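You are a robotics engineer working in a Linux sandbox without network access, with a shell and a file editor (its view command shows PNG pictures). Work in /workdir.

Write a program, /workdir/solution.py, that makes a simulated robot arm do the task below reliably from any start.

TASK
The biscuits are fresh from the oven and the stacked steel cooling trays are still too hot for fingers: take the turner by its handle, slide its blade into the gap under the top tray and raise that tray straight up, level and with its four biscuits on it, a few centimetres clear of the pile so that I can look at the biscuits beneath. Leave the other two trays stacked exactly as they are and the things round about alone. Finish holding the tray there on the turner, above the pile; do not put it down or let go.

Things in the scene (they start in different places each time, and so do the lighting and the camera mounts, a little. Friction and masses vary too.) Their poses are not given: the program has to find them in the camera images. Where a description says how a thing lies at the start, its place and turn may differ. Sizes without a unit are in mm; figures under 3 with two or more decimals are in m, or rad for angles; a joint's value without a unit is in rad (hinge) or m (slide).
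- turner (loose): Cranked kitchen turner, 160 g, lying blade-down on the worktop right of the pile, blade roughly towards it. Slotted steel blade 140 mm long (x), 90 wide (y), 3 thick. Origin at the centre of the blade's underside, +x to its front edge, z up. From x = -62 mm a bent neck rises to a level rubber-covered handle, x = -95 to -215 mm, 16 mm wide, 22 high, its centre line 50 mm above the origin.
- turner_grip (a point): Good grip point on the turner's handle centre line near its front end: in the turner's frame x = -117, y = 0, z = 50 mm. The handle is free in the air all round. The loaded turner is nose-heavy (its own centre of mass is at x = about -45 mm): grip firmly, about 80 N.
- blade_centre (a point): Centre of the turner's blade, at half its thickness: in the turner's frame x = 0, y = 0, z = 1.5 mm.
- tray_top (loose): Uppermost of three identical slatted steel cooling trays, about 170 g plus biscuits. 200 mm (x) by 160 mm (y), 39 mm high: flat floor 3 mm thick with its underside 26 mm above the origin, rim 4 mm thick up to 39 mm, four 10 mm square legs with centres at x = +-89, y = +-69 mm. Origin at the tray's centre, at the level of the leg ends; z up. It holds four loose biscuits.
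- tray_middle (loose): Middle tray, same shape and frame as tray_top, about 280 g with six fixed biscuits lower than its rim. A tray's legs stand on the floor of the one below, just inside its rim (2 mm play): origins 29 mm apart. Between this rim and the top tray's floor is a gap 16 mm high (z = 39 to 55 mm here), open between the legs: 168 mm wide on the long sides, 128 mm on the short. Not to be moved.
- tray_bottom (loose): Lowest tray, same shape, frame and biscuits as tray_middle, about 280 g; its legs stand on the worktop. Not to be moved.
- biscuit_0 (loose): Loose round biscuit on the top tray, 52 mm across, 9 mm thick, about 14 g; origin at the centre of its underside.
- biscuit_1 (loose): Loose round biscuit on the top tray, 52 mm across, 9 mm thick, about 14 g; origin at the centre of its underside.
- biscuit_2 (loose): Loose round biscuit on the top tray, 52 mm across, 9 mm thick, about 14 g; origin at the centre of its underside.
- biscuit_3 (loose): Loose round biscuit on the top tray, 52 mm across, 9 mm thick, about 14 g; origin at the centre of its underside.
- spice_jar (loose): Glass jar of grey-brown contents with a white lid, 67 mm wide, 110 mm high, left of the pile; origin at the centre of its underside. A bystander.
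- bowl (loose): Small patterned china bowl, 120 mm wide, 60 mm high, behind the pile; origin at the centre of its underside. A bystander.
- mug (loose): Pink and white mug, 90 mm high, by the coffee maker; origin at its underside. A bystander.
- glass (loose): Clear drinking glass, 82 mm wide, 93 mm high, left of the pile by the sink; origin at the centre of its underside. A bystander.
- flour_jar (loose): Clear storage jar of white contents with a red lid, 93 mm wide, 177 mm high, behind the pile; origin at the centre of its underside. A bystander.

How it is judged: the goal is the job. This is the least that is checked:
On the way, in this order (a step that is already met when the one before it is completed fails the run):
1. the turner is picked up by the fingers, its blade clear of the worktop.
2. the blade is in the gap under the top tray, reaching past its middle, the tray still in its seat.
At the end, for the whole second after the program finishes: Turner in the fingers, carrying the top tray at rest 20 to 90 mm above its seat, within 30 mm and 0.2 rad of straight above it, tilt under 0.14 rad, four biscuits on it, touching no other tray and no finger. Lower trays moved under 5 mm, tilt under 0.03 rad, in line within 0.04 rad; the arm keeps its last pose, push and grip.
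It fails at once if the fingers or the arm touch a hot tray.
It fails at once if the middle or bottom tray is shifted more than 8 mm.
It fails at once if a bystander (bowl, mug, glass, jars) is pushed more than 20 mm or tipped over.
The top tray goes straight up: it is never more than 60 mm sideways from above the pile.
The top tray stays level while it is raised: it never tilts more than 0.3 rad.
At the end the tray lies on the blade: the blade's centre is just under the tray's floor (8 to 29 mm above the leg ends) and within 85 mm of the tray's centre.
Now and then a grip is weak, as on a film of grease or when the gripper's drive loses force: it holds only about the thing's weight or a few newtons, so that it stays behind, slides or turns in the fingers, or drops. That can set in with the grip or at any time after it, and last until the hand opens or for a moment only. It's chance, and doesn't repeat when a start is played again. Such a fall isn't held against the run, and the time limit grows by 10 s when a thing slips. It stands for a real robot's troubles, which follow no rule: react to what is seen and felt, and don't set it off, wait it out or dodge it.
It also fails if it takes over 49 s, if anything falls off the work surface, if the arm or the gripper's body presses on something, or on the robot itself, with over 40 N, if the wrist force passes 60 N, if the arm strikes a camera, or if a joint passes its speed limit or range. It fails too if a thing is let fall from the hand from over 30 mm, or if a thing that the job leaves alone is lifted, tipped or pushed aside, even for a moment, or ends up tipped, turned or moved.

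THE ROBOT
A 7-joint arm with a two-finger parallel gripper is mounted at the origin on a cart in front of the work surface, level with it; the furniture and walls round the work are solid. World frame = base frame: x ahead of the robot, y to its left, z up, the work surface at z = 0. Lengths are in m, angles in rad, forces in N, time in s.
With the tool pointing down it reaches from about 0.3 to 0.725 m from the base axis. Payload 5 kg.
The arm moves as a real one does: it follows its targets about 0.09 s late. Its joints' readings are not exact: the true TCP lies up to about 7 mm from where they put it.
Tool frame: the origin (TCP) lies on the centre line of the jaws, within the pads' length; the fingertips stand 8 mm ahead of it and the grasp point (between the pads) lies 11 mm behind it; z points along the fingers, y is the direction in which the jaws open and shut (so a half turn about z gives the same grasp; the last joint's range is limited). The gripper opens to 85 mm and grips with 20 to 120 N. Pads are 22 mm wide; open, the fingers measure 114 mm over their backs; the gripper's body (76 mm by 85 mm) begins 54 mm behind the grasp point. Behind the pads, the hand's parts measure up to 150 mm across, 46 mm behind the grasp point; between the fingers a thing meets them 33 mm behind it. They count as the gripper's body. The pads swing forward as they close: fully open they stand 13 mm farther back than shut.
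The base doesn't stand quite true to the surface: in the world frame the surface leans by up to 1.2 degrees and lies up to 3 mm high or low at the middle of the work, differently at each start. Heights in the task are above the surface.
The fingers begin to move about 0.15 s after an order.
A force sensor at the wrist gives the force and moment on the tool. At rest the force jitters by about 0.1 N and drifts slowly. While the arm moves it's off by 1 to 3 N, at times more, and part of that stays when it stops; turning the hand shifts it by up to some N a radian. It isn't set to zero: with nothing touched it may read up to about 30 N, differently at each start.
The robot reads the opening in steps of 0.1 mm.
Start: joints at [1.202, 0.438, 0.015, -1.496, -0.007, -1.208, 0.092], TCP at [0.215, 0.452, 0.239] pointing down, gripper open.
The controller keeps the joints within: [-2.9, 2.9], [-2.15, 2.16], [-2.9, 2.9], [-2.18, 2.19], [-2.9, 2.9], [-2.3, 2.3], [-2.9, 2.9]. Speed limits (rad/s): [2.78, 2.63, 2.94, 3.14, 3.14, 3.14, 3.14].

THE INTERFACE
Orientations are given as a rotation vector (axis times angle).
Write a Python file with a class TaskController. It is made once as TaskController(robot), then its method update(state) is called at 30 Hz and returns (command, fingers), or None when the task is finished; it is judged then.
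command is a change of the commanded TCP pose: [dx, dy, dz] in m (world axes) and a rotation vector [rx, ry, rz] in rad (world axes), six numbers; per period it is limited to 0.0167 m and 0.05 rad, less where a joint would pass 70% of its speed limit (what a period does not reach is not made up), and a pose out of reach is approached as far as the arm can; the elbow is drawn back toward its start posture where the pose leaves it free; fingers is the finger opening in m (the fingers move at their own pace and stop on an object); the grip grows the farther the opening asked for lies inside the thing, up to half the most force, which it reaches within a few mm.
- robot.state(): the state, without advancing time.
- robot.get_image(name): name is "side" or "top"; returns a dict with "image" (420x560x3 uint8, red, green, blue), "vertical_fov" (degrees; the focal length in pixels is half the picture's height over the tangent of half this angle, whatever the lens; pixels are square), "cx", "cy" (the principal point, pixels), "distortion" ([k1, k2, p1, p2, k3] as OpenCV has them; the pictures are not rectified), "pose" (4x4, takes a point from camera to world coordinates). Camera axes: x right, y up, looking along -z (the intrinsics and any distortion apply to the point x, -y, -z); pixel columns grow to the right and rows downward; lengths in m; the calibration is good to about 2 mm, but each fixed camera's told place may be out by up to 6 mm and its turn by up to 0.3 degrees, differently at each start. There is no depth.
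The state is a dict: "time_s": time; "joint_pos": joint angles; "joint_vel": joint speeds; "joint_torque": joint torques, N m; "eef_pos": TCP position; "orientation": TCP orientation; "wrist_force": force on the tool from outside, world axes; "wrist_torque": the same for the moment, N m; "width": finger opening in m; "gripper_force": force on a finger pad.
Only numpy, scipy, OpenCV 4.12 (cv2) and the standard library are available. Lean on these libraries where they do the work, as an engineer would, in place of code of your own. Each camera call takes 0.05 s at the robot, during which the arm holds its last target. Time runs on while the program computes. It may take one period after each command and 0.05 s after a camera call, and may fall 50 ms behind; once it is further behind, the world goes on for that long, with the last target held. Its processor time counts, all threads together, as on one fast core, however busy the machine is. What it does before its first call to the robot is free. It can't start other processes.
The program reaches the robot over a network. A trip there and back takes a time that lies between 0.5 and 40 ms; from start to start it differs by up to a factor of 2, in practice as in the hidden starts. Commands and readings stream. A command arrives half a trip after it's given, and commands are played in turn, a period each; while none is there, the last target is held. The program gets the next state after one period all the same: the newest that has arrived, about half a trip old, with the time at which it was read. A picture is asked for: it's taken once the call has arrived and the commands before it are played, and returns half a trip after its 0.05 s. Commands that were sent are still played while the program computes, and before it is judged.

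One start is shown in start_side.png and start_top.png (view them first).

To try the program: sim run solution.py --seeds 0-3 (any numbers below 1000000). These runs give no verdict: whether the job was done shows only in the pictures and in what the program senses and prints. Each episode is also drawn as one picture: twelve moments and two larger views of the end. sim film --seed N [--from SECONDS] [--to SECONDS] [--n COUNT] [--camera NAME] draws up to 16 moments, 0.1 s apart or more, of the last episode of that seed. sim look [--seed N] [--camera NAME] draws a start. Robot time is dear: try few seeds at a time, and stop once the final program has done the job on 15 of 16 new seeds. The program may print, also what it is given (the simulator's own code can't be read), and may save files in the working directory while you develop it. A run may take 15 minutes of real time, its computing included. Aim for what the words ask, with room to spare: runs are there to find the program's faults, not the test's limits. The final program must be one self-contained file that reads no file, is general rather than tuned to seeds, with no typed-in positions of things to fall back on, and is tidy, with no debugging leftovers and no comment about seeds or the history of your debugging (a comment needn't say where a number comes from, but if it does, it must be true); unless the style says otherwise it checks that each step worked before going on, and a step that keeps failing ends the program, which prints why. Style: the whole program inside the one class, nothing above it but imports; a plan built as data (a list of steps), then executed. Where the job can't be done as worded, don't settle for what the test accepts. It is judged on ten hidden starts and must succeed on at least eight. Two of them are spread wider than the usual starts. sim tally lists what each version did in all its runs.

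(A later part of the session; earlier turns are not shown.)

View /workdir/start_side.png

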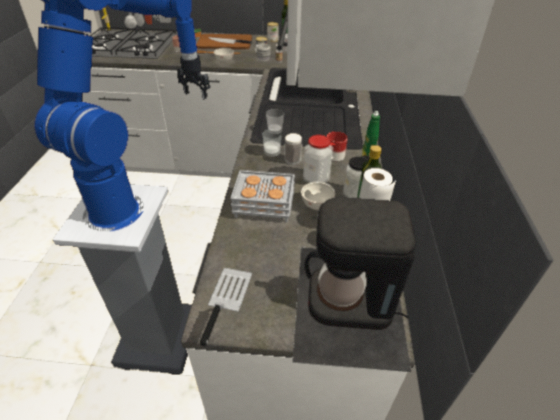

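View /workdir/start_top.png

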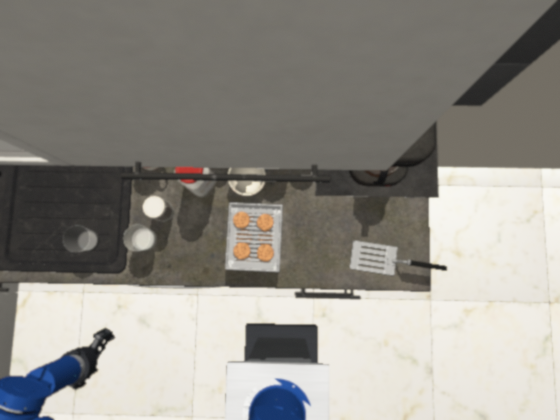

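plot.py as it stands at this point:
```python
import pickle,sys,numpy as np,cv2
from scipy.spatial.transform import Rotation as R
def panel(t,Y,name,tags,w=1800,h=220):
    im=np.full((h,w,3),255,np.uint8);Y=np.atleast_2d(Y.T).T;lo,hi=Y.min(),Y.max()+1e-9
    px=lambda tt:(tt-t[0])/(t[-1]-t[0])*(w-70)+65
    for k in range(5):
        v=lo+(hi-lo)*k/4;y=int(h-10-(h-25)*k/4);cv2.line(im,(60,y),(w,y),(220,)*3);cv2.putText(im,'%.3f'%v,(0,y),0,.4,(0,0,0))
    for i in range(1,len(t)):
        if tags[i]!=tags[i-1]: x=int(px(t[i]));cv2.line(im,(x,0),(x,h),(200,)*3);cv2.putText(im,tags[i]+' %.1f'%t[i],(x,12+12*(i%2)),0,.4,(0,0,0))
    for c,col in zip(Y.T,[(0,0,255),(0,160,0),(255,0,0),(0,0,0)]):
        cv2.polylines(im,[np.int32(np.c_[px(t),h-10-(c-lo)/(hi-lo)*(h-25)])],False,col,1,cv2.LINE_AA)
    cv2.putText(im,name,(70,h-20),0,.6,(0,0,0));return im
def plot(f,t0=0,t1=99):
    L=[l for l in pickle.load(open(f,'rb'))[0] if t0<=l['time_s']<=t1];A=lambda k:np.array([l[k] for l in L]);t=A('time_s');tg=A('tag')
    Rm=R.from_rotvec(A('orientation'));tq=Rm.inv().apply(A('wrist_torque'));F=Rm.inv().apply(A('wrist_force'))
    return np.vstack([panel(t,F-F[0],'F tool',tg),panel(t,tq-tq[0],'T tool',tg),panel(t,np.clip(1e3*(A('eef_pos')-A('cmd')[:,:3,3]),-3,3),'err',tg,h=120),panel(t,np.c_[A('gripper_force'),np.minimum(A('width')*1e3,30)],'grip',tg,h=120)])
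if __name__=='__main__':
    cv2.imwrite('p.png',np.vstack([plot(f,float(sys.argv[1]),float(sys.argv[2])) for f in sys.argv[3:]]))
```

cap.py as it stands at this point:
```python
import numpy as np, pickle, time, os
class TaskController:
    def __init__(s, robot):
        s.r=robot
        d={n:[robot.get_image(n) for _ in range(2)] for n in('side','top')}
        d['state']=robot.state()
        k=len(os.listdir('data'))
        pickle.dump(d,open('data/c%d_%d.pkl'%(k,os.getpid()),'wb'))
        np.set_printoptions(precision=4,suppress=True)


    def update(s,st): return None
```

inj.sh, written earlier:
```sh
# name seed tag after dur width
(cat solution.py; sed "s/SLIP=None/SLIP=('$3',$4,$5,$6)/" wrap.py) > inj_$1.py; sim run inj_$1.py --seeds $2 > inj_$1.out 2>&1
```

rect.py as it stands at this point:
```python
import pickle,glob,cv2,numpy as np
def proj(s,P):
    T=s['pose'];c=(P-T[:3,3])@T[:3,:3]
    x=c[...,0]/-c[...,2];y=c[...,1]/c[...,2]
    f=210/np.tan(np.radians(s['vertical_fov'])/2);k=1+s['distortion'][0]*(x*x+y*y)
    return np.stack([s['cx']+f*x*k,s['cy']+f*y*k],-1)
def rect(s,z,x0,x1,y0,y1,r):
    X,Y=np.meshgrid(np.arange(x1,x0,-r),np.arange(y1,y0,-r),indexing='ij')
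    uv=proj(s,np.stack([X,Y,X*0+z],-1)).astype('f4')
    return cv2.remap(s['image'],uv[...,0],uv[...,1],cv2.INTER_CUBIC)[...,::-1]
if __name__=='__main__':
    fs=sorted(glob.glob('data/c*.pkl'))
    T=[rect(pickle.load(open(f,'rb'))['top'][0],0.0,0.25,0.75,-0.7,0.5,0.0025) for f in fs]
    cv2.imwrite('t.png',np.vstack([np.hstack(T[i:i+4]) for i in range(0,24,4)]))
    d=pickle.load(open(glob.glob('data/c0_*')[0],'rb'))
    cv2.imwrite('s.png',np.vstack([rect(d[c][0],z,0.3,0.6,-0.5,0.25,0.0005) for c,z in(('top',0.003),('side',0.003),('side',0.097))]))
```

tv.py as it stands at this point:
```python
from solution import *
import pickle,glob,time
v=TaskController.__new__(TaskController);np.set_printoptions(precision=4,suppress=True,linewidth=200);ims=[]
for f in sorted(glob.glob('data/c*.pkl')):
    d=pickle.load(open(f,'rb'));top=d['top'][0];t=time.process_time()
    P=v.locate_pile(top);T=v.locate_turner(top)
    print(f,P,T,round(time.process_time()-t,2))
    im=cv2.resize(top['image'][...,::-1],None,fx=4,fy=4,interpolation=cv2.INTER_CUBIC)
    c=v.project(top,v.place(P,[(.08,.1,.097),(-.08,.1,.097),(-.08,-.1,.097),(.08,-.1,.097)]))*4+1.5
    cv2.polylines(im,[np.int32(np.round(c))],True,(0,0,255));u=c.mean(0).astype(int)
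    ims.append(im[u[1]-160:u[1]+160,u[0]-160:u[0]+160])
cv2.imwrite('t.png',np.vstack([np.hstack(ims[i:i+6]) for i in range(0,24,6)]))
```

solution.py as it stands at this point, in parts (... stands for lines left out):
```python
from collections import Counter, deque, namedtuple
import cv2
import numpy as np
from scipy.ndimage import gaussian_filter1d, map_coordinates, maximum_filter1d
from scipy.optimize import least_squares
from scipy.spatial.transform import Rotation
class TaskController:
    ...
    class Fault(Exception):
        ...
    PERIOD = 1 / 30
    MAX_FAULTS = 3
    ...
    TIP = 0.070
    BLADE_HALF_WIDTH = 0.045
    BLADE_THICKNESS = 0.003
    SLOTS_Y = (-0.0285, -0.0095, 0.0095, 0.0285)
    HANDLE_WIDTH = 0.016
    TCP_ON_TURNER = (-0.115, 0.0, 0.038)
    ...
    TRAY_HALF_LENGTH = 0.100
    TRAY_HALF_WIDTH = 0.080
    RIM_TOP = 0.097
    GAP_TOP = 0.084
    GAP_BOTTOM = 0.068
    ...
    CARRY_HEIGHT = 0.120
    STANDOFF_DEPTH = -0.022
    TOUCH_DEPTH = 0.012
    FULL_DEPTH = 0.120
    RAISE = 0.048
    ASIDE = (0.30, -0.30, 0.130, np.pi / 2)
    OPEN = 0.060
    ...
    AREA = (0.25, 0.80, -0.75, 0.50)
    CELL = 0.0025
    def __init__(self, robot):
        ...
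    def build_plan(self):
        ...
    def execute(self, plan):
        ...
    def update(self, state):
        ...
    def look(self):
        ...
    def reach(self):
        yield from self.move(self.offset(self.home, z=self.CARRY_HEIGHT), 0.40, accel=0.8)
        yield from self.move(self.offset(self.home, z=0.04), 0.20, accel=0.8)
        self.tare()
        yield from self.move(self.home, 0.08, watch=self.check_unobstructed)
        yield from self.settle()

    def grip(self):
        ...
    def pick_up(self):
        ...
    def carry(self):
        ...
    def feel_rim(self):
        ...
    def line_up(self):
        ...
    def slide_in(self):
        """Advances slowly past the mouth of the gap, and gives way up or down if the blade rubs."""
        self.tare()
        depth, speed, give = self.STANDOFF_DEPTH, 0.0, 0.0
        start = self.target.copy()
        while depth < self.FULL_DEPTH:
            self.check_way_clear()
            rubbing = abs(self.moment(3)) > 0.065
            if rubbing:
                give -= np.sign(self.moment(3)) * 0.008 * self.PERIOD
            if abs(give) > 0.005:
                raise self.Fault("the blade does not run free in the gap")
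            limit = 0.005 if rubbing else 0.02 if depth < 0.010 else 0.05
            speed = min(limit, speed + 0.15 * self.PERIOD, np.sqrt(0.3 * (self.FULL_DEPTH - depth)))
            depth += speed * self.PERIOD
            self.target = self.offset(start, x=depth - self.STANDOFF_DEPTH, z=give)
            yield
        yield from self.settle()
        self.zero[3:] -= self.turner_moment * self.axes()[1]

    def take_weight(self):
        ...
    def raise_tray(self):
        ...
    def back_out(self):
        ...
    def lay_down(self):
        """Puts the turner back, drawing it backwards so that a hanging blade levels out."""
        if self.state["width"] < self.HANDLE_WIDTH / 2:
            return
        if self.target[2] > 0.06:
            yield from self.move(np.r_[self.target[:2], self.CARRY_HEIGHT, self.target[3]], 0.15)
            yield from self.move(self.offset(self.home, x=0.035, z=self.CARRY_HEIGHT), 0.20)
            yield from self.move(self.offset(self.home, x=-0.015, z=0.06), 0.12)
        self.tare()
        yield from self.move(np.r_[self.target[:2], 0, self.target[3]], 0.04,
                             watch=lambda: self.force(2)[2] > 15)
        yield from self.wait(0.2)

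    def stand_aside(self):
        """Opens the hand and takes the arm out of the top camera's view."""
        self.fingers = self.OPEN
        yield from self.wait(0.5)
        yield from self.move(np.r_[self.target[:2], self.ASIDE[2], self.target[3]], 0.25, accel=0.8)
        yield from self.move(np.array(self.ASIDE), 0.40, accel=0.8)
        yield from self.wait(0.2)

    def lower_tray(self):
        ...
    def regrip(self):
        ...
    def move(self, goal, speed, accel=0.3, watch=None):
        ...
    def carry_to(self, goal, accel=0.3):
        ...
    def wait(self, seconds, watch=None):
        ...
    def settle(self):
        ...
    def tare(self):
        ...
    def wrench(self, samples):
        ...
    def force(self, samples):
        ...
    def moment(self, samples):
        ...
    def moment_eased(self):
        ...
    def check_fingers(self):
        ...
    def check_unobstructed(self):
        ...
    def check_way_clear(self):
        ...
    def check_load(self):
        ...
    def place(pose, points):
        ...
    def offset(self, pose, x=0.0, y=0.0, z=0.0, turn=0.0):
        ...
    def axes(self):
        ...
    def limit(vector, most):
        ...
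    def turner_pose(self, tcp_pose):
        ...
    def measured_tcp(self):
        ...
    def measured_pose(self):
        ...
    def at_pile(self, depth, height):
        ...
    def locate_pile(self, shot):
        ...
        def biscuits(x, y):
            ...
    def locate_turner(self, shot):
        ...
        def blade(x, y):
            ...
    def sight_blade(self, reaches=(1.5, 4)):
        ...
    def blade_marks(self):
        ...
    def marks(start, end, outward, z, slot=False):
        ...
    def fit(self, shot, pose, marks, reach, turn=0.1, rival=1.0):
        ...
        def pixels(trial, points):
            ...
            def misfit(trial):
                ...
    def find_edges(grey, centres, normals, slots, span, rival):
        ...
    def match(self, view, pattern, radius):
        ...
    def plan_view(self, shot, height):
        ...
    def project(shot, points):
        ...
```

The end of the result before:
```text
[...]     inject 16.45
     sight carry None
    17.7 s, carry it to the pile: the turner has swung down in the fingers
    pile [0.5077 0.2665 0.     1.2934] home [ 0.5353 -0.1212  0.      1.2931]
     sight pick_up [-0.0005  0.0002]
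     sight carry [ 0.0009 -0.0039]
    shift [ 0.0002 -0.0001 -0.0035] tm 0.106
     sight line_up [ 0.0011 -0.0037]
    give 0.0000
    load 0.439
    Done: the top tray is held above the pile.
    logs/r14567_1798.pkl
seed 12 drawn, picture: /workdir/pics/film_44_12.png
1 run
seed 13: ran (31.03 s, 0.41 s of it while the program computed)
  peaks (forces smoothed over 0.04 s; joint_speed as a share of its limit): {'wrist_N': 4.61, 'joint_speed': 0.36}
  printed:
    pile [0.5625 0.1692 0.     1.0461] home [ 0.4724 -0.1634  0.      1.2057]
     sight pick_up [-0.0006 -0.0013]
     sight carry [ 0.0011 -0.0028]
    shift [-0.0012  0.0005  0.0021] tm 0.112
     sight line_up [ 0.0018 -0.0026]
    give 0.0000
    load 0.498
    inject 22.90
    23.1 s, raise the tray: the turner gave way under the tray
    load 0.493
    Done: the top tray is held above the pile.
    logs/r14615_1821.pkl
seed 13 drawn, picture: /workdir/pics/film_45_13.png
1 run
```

```bash
cd /workdir; python3 plot.py 4 32 logs/r14567_1798.pkl logs/r14615_1821.pkl; sim film --seed 12 --from 16.2 --to 25 --n 16; sim film --seed 13 --from 22.6 --to 31 --n 16
```

View /workdir/p.png

View /workdir/pics/film_45_13.png

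```text
picture: /workdir/pics/part_0_12.png
picture: /workdir/pics/part_1_13.png
```

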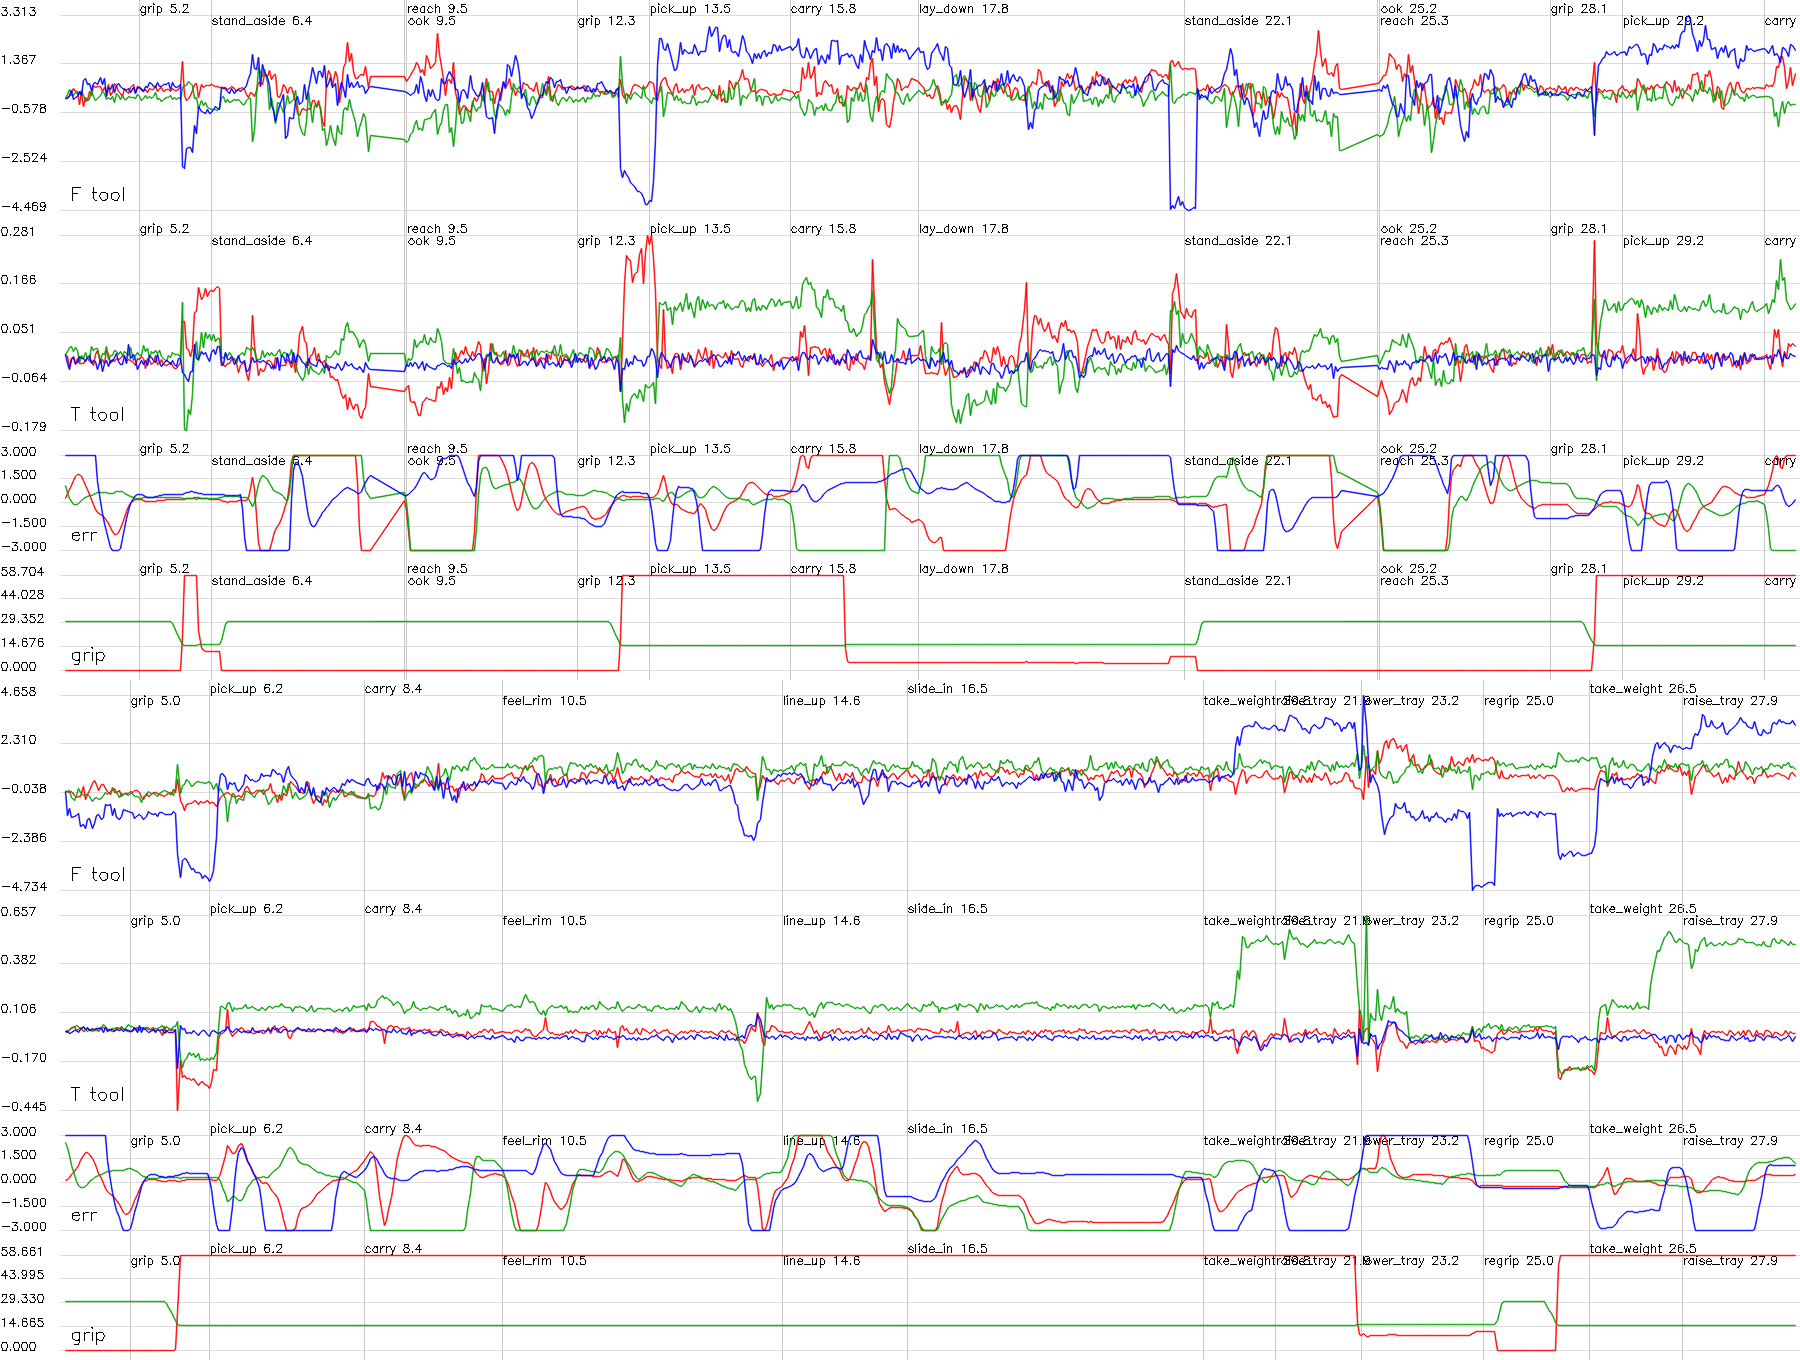

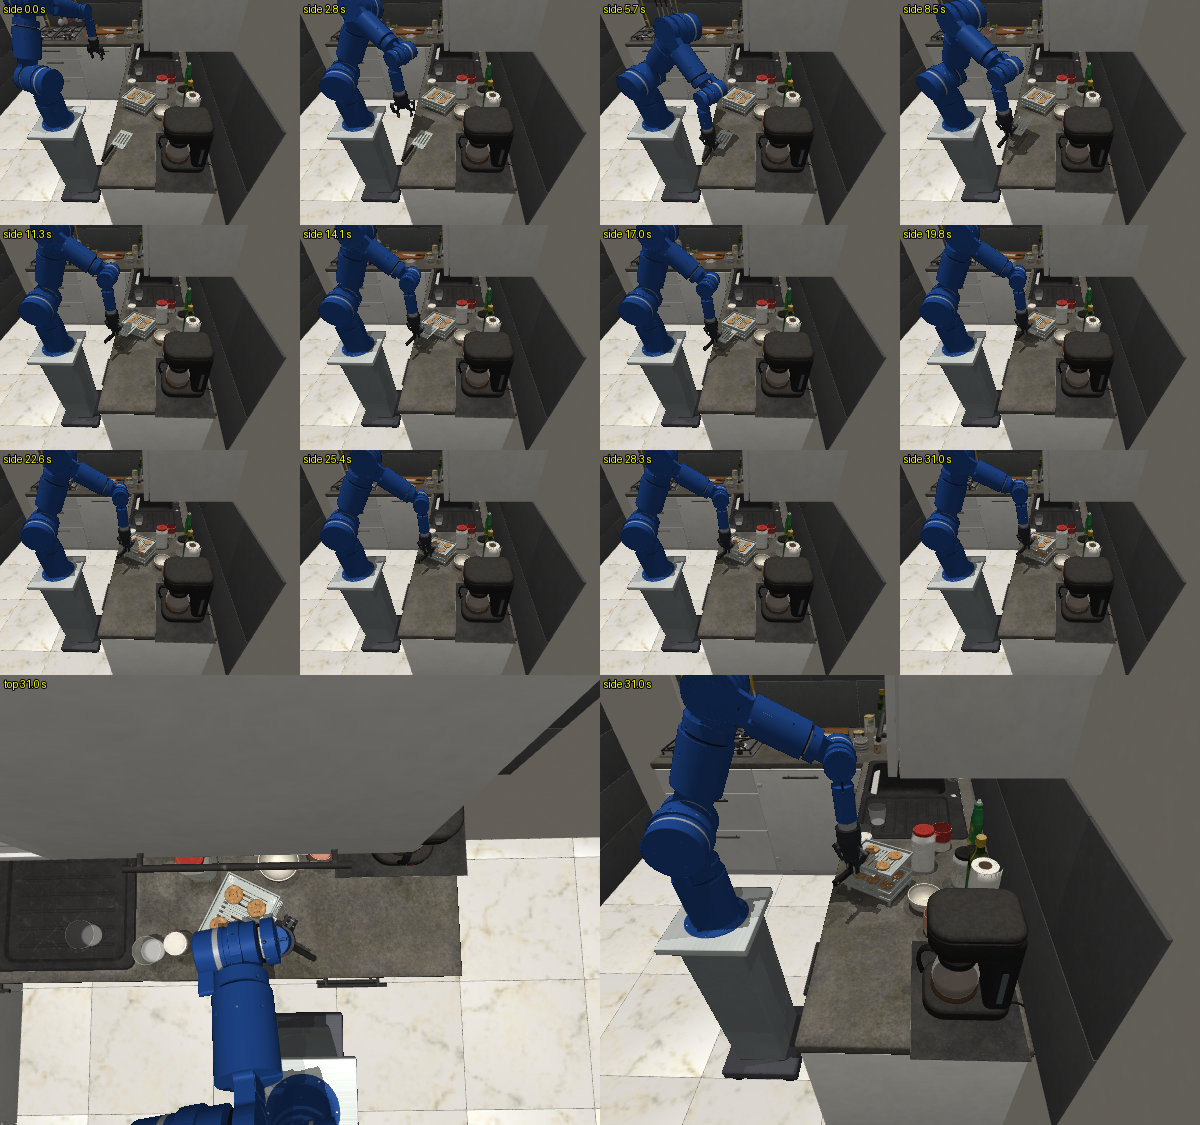

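View /workdir/pics/part_0_12.png

View /workdir/pics/part_1_13.png

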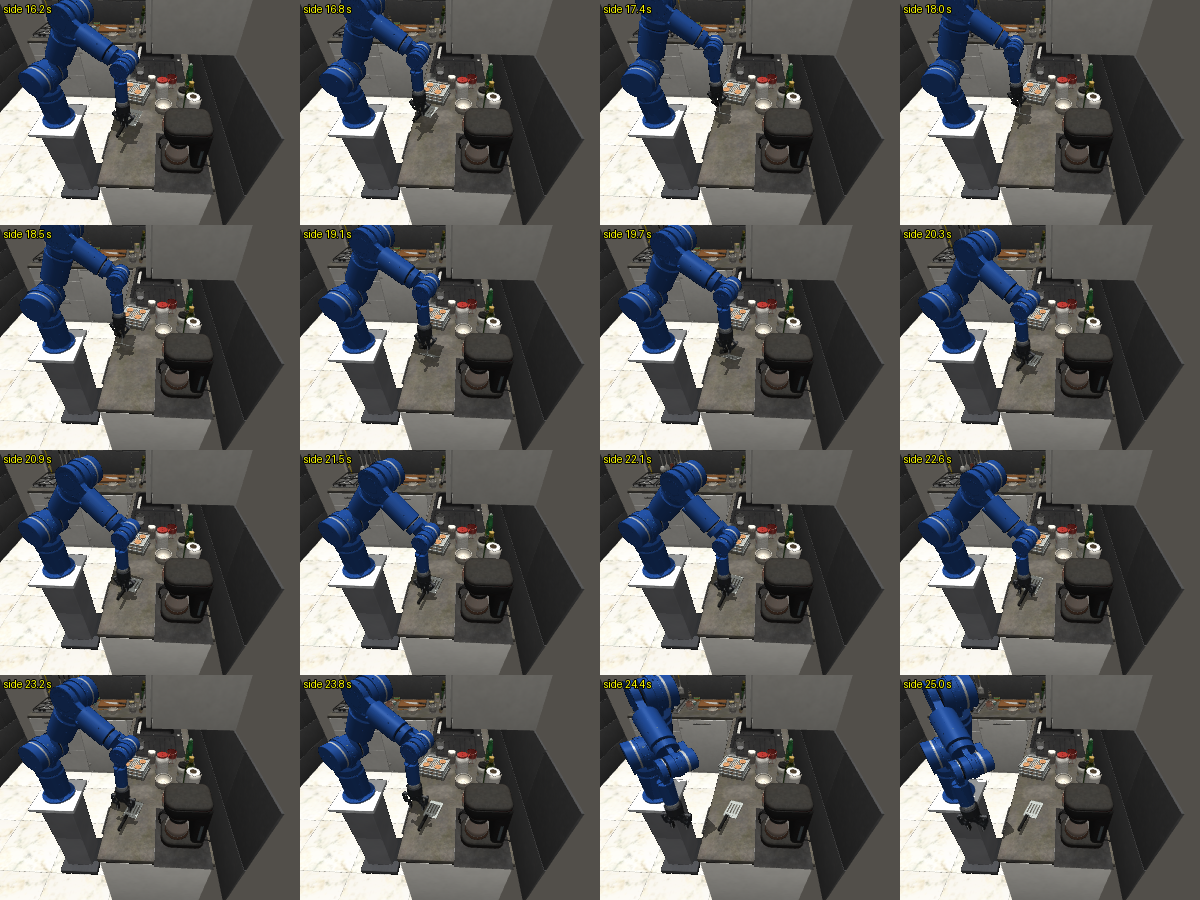

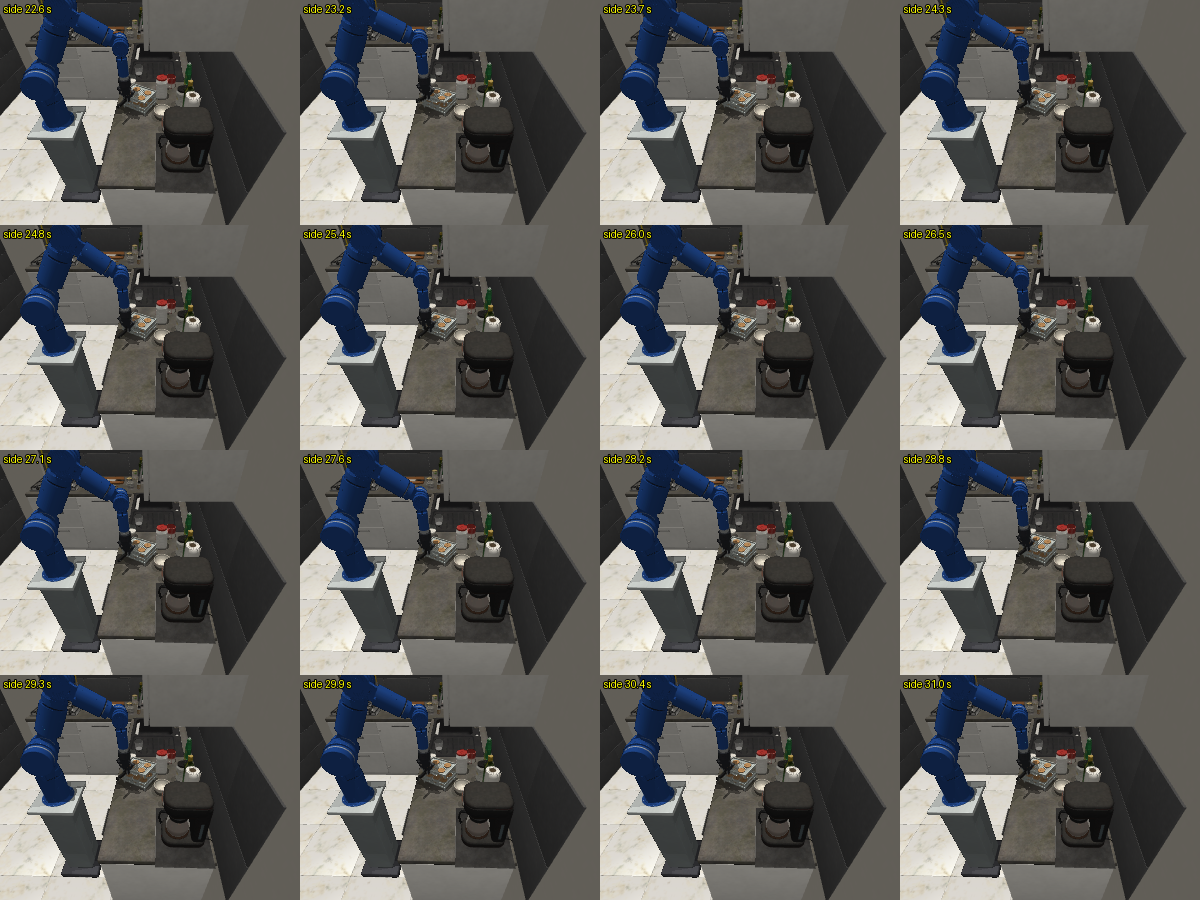

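```bash
cd /workdir; cat > ev.py <<'E'
import pickle,sys,cv2,numpy as np
from solution import *
v=TaskController.__new__(TaskController)
rows=[]
for f in sys.argv[1:]:
    L,S,pile,shift=pickle.load(open(f,'rb'));r=[]
    rect=lambda z:v.place(pile,[(.08,.1,z),(-.08,.1,z),(-.08,-.1,z),(.08,-.1,z)])
    # side-camera offset from the biscuits at the start
    def baked(sh,z):
        R,G,B=cv2.split(v.plan_view(sh,z));return np.clip((R-B)/(R+B+10)-.2,0,.15)
    a=baked(S[0][1],.093);b=baked(S[0][2],.093);i,j=int((pile[0]-.25)/.0025),int((pile[1]+.75)/.0025)
    m=cv2.matchTemplate(b[i-44:i+44,j-44:j+44],a[i-32:i+32,j-32:j+32],cv2.TM_CCOEFF_NORMED);c=cv2.minMaxLoc(m)[3];d=np.array([c[1]-12,c[0]-12,0])*.0025
    for sh,zs,off in((S[0][2],(.097,.026),d),(S[-1][2],(.145,.026),d),(S[-1][1],(.145,),0)):
        c=v.project(sh,v.place(pile,[(0,0,.09)]))[0].astype(int)
        im=cv2.resize(sh['image'][c[1]-45:c[1]+45,c[0]-50:c[0]+50,::-1],None,fx=3.2,fy=3.2,interpolation=cv2.INTER_CUBIC)
        for z in zs:
            for q in (v.project(sh,rect(z)+off)-c+(50.5,45.5))*3.2: cv2.circle(im,tuple(np.int32(q)),2,(0,0,255) if z>.05 else (0,255,0),-1)
        r.append(im)
    cv2.putText(r[0],f[5:],(0,15),0,.5,(0,255,255));rows.append(np.hstack(r))
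rows+=[rows[0]*0]*(len(rows)%2)
cv2.imwrite('s.png',np.vstack([np.hstack(rows[i:i+2]) for i in range(0,len(rows),2)]))
E
python3 ev.py logs/r143*.pkl logs/r145*.pkl logs/r146*.pkl
```

View /workdir/s.png

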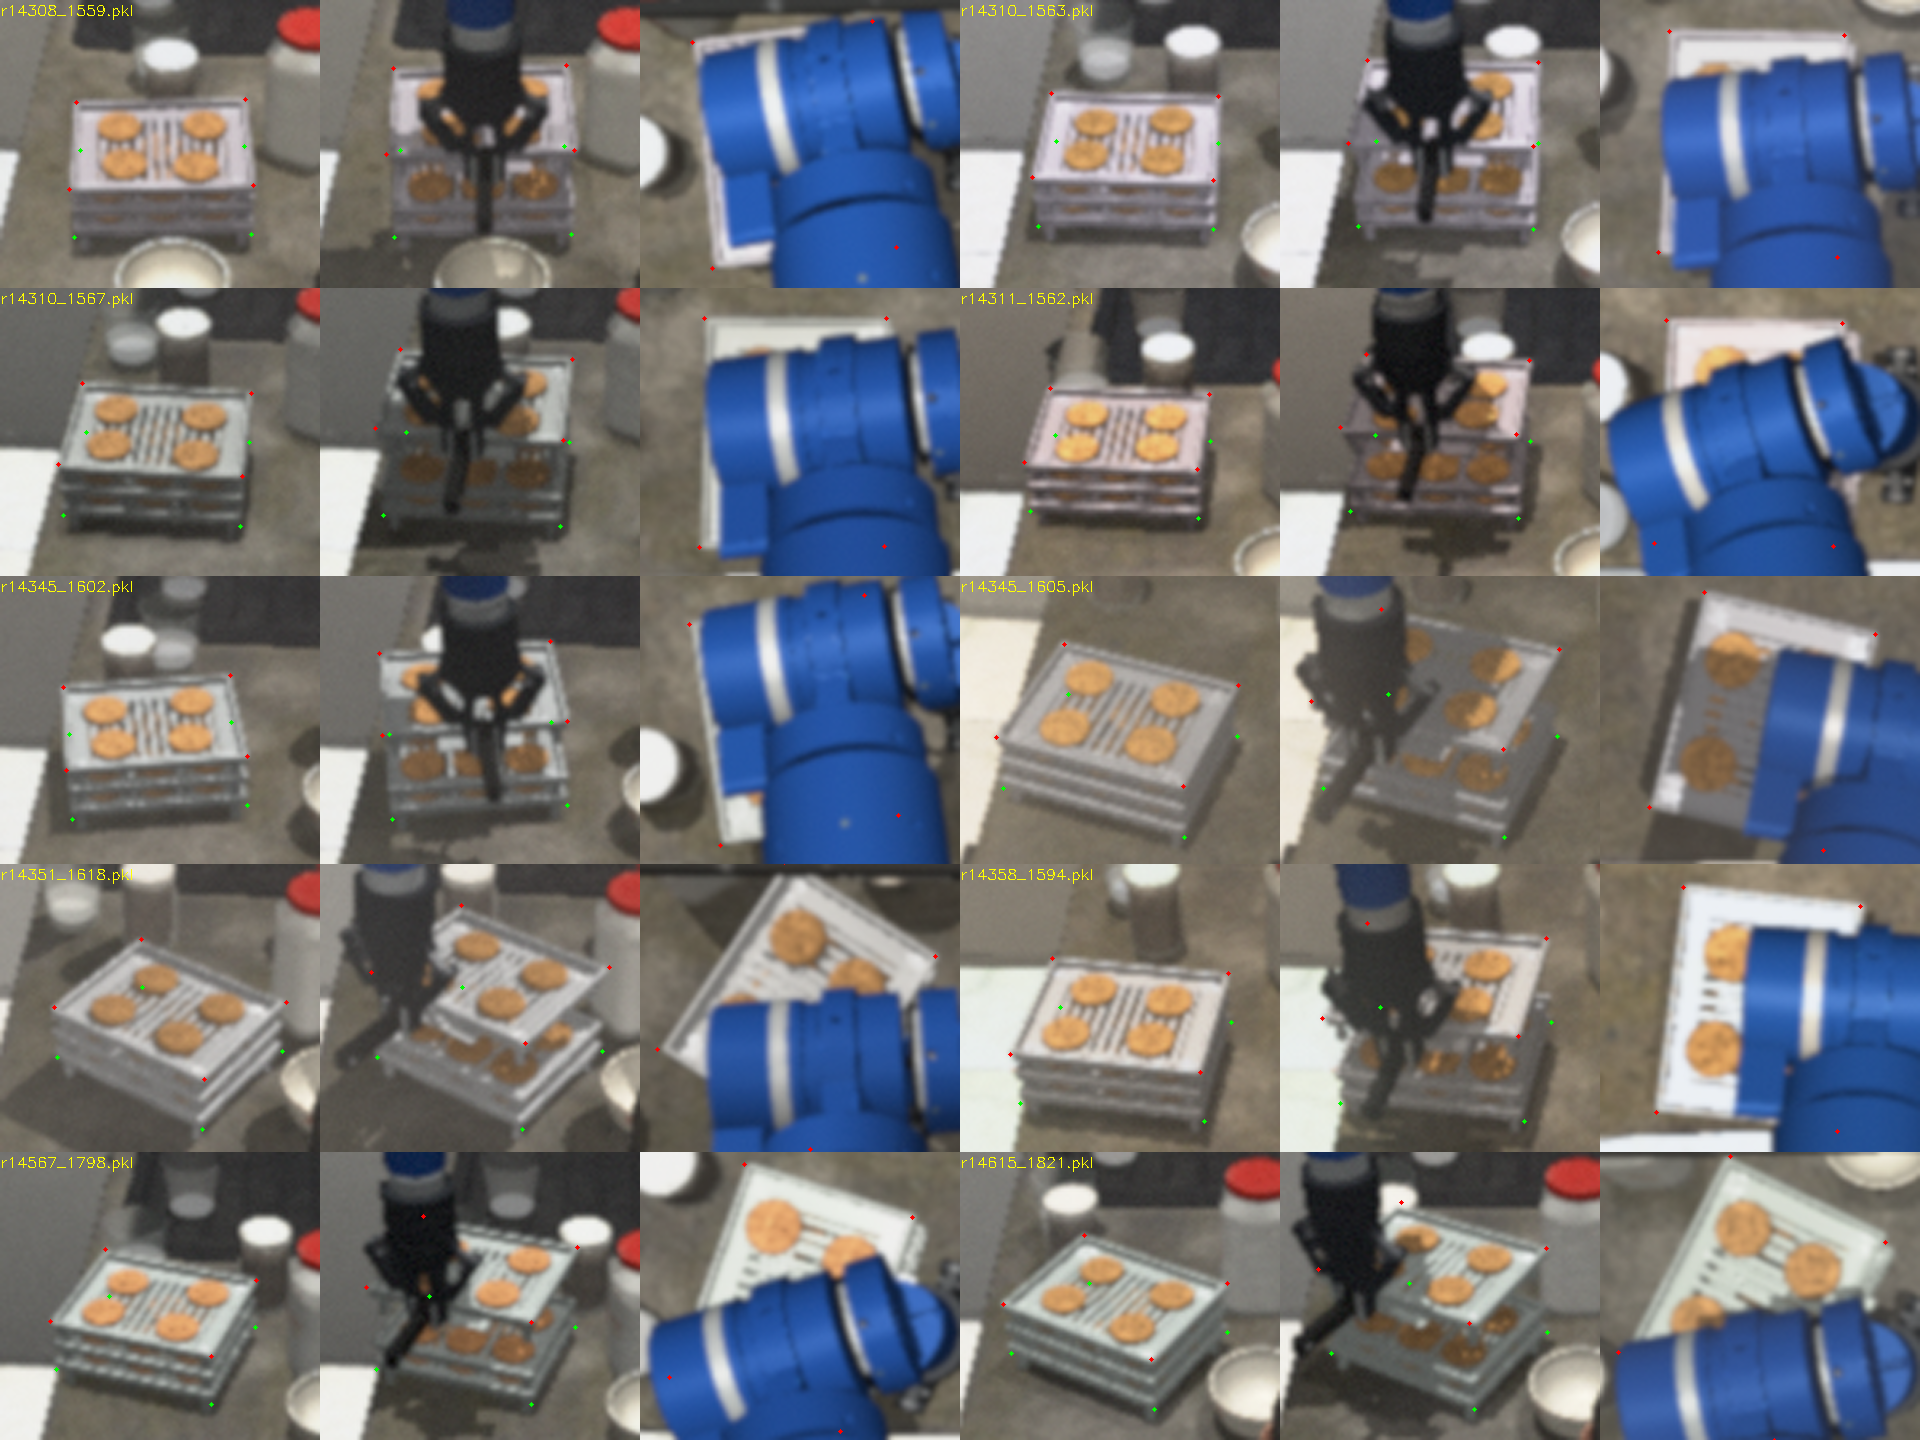

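```bash
cd /workdir; python3 - <<'E'
s=open('solution.py').read()
s=s.replace("limit = 0.005 if rubbing else 0.02 if depth < 0.010 else 0.05","limit = 0.005 if rubbing else 0.02 if -0.010 < depth < 0.008 else 0.05")
s=s.replace("0.40, accel=0.8)","0.46, accel=1.0)")
s=s.replace("x=0.035, z=self.CARRY_HEIGHT), 0.20)","x=0.035, z=self.CARRY_HEIGHT), 0.25, 0.5)").replace("self.CARRY_HEIGHT, self.target[3]], 0.15)","self.CARRY_HEIGHT, self.target[3]], 0.15, 0.5)").replace("x=-0.015, z=0.06), 0.12)","x=-0.015, z=0.06), 0.12, 0.5)")
open('solution.py','w').write(s)
E
cat > stat.py_ <<'E'
import pickle,glob,numpy as np
from scipy.spatial.transform import Rotation as R
for f in sorted(glob.glob('logs/r*.pkl')):
    L=pickle.load(open(f,'rb'))[0];A=lambda k:np.array([l[k] for l in L]);tg=A('tag');W=A('wrist_torque');F=A('wrist_force');M=R.from_rotvec(A('orientation')).as_matrix()
    o={}
    for i in range(24,len(L)):
        if tg[i] in('carry','line_up','pick_up'):
            m=W[i-23:i+1]@M[i,:,1];o[tg[i]]=max(o.get(tg[i],0),np.median(m[:-4])-np.median(m[-4:]))
    k=np.where(tg=='slide_in')[0];fx=np.convolve((F[k]-F[k[0]-4:k[0]+1].mean(0))@M[k[0],:,0],np.ones(3)/3,'valid');my=np.convolve((W[k]-W[k[0]-4:k[0]+1].mean(0))@M[k[0],:,1],np.ones(3)/3,'valid')
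    print(f,{str(a):round(float(b),3) for a,b in o.items()},'fx %.2f my %.3f'%(fx.max(),abs(my).max()),'q',np.abs(A('joint_pos')).max(0).round(2))
E
python3 stat.py_
bash inj.sh b 14 slide_in 2.2 99 0.016 & bash inj.sh c 15 feel_rim 2.0 0.25 0.016 & bash inj.sh d 16 raise_tray 1.7 0.3 0.016 & bash inj.sh e 17 carry 0.6 0.35 0.0162; wait; cat inj_[bcde].out
```

```bash
cd /workdir; mkdir -p old; mv data/* old/; sim run cap.py --seeds 100-135 | grep -c ran; sed -i 's/fs\]/fs[:36]]/; s/range(0,24,4)/range(0,36,4)/; /d=pickle.load(open(glob/d; /s.png/d' rect.py; python3 rect.py; cp t.png t2.png; sed -i 's/range(0,24,6)/range(0,36,6)/' tv.py; python3 tv.py
```

```text
logs/r14202_1449.pkl {'pick_up': 0.023, 'carry': 0.039, 'line_up': 0.013} fx 0.37 my 0.032 q [1.2  0.87 0.4  1.67 0.3  1.21 1.7 ]
logs/r14203_1447.pkl {'pick_up': 0.018, 'carry': 0.017, 'line_up': 0.029} fx 0.61 my 0.034 q [1.2  1.04 0.32 1.74 0.23 1.33 1.75]
logs/r14204_1450.pkl {'pick_up': 0.071, 'carry': 0.042, 'line_up': 0.032} fx 0.55 my 0.024 q [1.2  0.97 0.43 1.74 0.3  1.24 1.56]
logs/r14211_1444.pkl {'pick_up': 0.019, 'carry': 0.043, 'line_up': 0.021} fx 1.60 my 0.330 q [1.2  1.02 0.36 1.75 0.25 1.3  2.17]
logs/r14308_1559.pkl {'pick_up': 0.116, 'carry': 0.038, 'line_up': 0.024} fx 0.40 my 0.036 q [1.2  1.1  0.37 1.77 0.23 1.41 1.67]
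logs/r14310_1563.pkl {'pick_up': 0.087, 'carry': 0.045, 'line_up': 0.054} fx 0.40 my 0.032 q [1.2  1.03 0.47 1.84 0.31 1.31 1.71]
logs/r14310_1567.pkl {'pick_up': 0.121, 'carry': 0.051, 'line_up': 0.026} fx 0.28 my 0.028 q [1.2  1.14 0.44 1.86 0.27 1.46 1.7 ]
logs/r14311_1562.pkl {'pick_up': 0.015, 'carry': 0.029, 'line_up': 0.05} fx 0.59 my 0.032 q [1.2  0.97 0.53 1.9  0.35 1.24 1.92]
logs/r14345_1602.pkl {'pick_up': 0.073, 'carry': 0.034, 'line_up': 0.037} fx 0.32 my 0.029 q [1.2  0.97 0.45 1.84 0.29 1.24 1.59]
logs/r14345_1605.pkl {'pick_up': 0.086, 'carry': 0.09, 'line_up': 0.024} fx 0.86 my 0.031 q [1.2  1.03 0.46 1.89 0.28 1.32 1.63]
logs/r14351_1618.pkl {'pick_up': 0.138, 'carry': 0.034, 'line_up': 0.025} fx 0.56 my 0.023 q [1.2  0.9  0.55 1.93 0.35 1.21 2.21]
logs/r14358_1594.pkl {'pick_up': 0.12, 'carry': 0.038, 'line_up': 0.036} fx 0.67 my 0.032 q [1.2  1.06 0.47 1.9  0.28 1.35 1.61]
logs/r14567_1798.pkl {'pick_up': 0.031, 'carry': 0.133, 'line_up': 0.037} fx 0.53 my 0.031 q [1.2  0.88 0.48 1.87 0.33 1.21 2.19]
logs/r14615_1821.pkl {'pick_up': 0.102, 'carry': 0.042, 'line_up': 0.039} fx 0.60 my 0.030 q [1.2  0.82 0.56 1.93 0.36 1.21 2.27]
seed 14: ran (30.27 s, 1.49 s of it while the program computed)
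  peaks (forces smoothed over 0.04 s; joint_speed as a share of its limit): {'wrist_N': 3.53, 'joint_speed': 0.45}
  printed:
    pile [0.4956 0.1093 0.     1.6848] home [ 0.517  -0.2443  0.      1.5172]
     sight pick_up [-0.003   0.0038]
     sight carry [-0.005 -0.001]
    shift [ 0.0038 -0.0002  0.0153] tm 0.121
     sight line_up [-0.0051 -0.0019]
    inject 17.07
    18.0 s, slide the blade in: the blade does not run free in the gap
    25.8 s, look: the turner is not to be seen lying flat on the worktop
    27.0 s, look: the turner is not to be seen lying flat on the worktop
    28.3 s, look: the turner is not to be seen lying flat on the worktop
    Giving up: 'look' keeps failing.
    logs/r14783_1964.pkl
seed 14 drawn, picture: /workdir/pics/film_46_14.png
1 run
seed 15: ran (24.14 s, 0.38 s of it while the program computed)
  peaks (forces smoothed over 0.04 s; joint_speed as a share of its limit): {'wrist_N': 4.64, 'joint_speed': 0.43}
  printed:
    pile [0.5234 0.1918 0.     1.4963] home [ 0.5646 -0.2019  0.      1.8412]
     sight pick_up [-0.0002  0.0011]
     sight carry None
    inject 12.49
    shift [0.001  0.0003 0.0164] tm 0.103
     sight line_up None
    give -0.0019
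    load 0.468
    Done: the top tray is held above the pile.
    logs/r14778_1975.pkl
seed 15 drawn, picture: /workdir/pics/film_48_15.png
1 run
seed 16: ran (51.48 s, 0.78 s of it while the program computed)
  peaks (forces smoothed over 0.04 s; joint_speed as a share of its limit): {'wrist_N': 17.41, 'joint_speed': 0.43}
  printed:
    pile [0.5658 0.0307 0.     1.0752] home [ 0.5581 -0.2592  0.      1.4943]
     sight pick_up [0.0015 0.0017]
     sight carry [-0.0024  0.0026]
     sight carry [-0.004  -0.0021]
    shift [ 0.0017 -0.0001  0.0216] tm 0.126
     sight line_up [-0.0044 -0.0035]
    19.9 s, slide the blade in: the blade does not run free in the gap
    pile [0.5645 0.0337 0.     1.0808] home [ 0.5536 -0.2727  0.      1.4956]
     sight pick_up [0.0008 0.0012]
     sight carry [ 0.0015 -0.0052]
    shift [ 0.0012 -0.0001 -0.0017] tm 0.137
     sight line_up [ 0.0014 -0.005 ]
    give 0.0000
    load 0.630
    Done: the top tray is held above the pile.
    logs/r14811_1979.pkl
seed 16 drawn, picture: /workdir/pics/film_49_16.png
1 run
seed 17: ran (33.99 s, 0.82 s of it while the program computed)
  peaks (forces smoothed over 0.04 s; joint_speed as a share of its limit): {'wrist_N': 4.27, 'joint_speed': 0.46}
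  printed:
    pile [0.5711 0.1686 0.     1.4988] home [ 0.506 -0.231  0.     1.512]
     sight pick_up [-0.0001  0.0071]
    inject 8.79
     sight carry [0.0055 0.0074]
    9.6 s, carry it to the pile: the handle is not square between the fingers
    pile [0.5711 0.1686 0.     1.4985] home [ 0.5207 -0.141   0.      1.5485]
     sight pick_up [-0.0002  0.0039]
     sight carry [-0.0003 -0.0025]
    shift [ 0.0039 -0.0001  0.0033] tm 0.109
     sight line_up [-0.0002 -0.0025]
    give 0.0000
    load 0.419
    Done: the top tray is held above the pile.
    logs/r14783_1969.pkl
seed 17 drawn, picture: /workdir/pics/film_47_17.png
1 run
```

```text
36
data/c0_2063.pkl [0.558  0.1927 0.     1.6581] [ 0.4784 -0.2311  0.      1.6542] 0.44
data/c10_2134.pkl [ 0.5129 -0.0162  0.      1.303 ] [ 0.5338 -0.3092  0.      1.4516] 0.43
data/c11_2137.pkl [0.5759 0.1079 0.     1.668 ] [ 0.5381 -0.3111  0.      1.5551] 0.42
data/c12_2155.pkl [0.5041 0.112  0.     1.287 ] [ 0.5384 -0.2418  0.      1.5838] 0.42
data/c13_2158.pkl [0.5288 0.1009 0.     1.4093] [ 0.4634 -0.1221  0.      1.9154] 0.43
data/c14_2174.pkl [0.5757 0.21   0.     1.7007] [ 0.487  -0.2414  0.      2.065 ] 0.43
data/c15_2166.pkl [0.5584 0.1069 0.     1.1145] [ 0.4504 -0.314   0.      1.4277] 0.43
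data/c16_2187.pkl [0.583  0.2795 0.     1.7197] [ 0.4576 -0.1678  0.      1.7043] 0.42
data/c17_2190.pkl [0.5184 0.0094 0.     1.1581] [ 0.4887 -0.2162  0.      1.6406] 0.45
data/c18_2206.pkl [0.5622 0.1153 0.     1.2054] [ 0.4709 -0.2425  0.      1.9697] 0.44
data/c19_2203.pkl [0.5511 0.2203 0.     1.6732] [ 0.4836 -0.2979  0.      1.5854] 0.44
data/c1_2061.pkl [0.5166 0.0215 0.     1.6117] [ 0.5319 -0.3129  0.      1.5424] 0.42
data/c20_2222.pkl [ 0.5369 -0.0211  0.      1.1884] [ 0.4983 -0.142   0.      1.2687] 0.43
data/c21_2219.pkl [0.5048 0.03   0.     1.2422] [ 0.5244 -0.1513  0.      1.5595] 0.43
data/c22_2235.pkl [0.5205 0.1802 0.     1.3058] [ 0.5722 -0.2383  0.      1.396 ] 0.43
data/c23_2238.pkl [0.5157 0.0064 0.     1.3719] [ 0.4944 -0.229   0.      1.7691] 0.44
data/c24_2254.pkl [0.5164 0.0909 0.     1.5384] [ 0.6003 -0.1225  0.      1.8287] 0.44
data/c25_2251.pkl [0.554  0.1629 0.     1.6561] [ 0.4789 -0.2993  0.      1.7515] 0.44
data/c26_2267.pkl [0.538  0.1618 0.     1.8929] [ 0.4833 -0.2788  0.      1.3589] 0.44
data/c27_2275.pkl [ 0.5402 -0.0227  0.      1.2905] [ 0.4957 -0.2084  0.      1.5333] 0.44
data/c28_2278.pkl [0.5004 0.1196 0.     1.7651] [ 0.533  -0.1856  0.      1.8674] 0.42
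data/c29_2281.pkl [0.4946 0.1411 0.     1.6377] [ 0.4976 -0.2197  0.      1.6364] 0.42
data/c2_2059.pkl [0.6436 0.1786 0.     1.6906] [ 0.5431 -0.0975  0.      1.7159] 0.42
data/c30_2302.pkl [0.6067 0.1473 0.     1.5815] [ 0.4831 -0.1538  0.      2.0286] 0.42
data/c31_2299.pkl [0.542  0.0576 0.     0.9472] [ 0.4666 -0.3226  0.      1.8673] 0.44
data/c32_2310.pkl [0.5641 0.1877 0.     1.5634] [ 0.5269 -0.3139  0.      1.1932] 0.44
data/c33_2313.pkl [0.5808 0.2037 0.     1.8519] [ 0.5539 -0.1102  0.      1.1805] 0.43
data/c34_2331.pkl [0.5232 0.0805 0.     1.5067] [ 0.5831 -0.1743  0.      1.894 ] 0.46
data/c35_2334.pkl [0.58   0.2207 0.     1.1974] [ 0.4799 -0.319   0.      1.1824] 0.46
data/c3_2064.pkl [0.5634 0.0704 0.     1.4063] [ 0.5705 -0.2478  0.      1.8661] 0.46
data/c4_2091.pkl [0.5685 0.269  0.     1.7637] [ 0.5119 -0.1552  0.      1.6837] 0.46
data/c5_2100.pkl [0.5304 0.1638 0.     1.694 ] [ 0.5424 -0.1636  0.      1.8096] 0.46
data/c6_2094.pkl [0.5097 0.2416 0.     1.6401] [ 0.4867 -0.2075  0.      1.4323] 0.45
data/c7_2097.pkl [0.4947 0.0976 0.     1.5032] [ 0.5094 -0.205   0.      1.7677] 0.43
data/c8_2123.pkl [0.5051 0.1041 0.     1.4882] [ 0.5546 -0.3204  0.      1.431 ] 0.44
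data/c9_2126.pkl [0.4932 0.1467 0.     1.4885] [ 0.5217 -0.3069  0.      1.2153] 0.49
```

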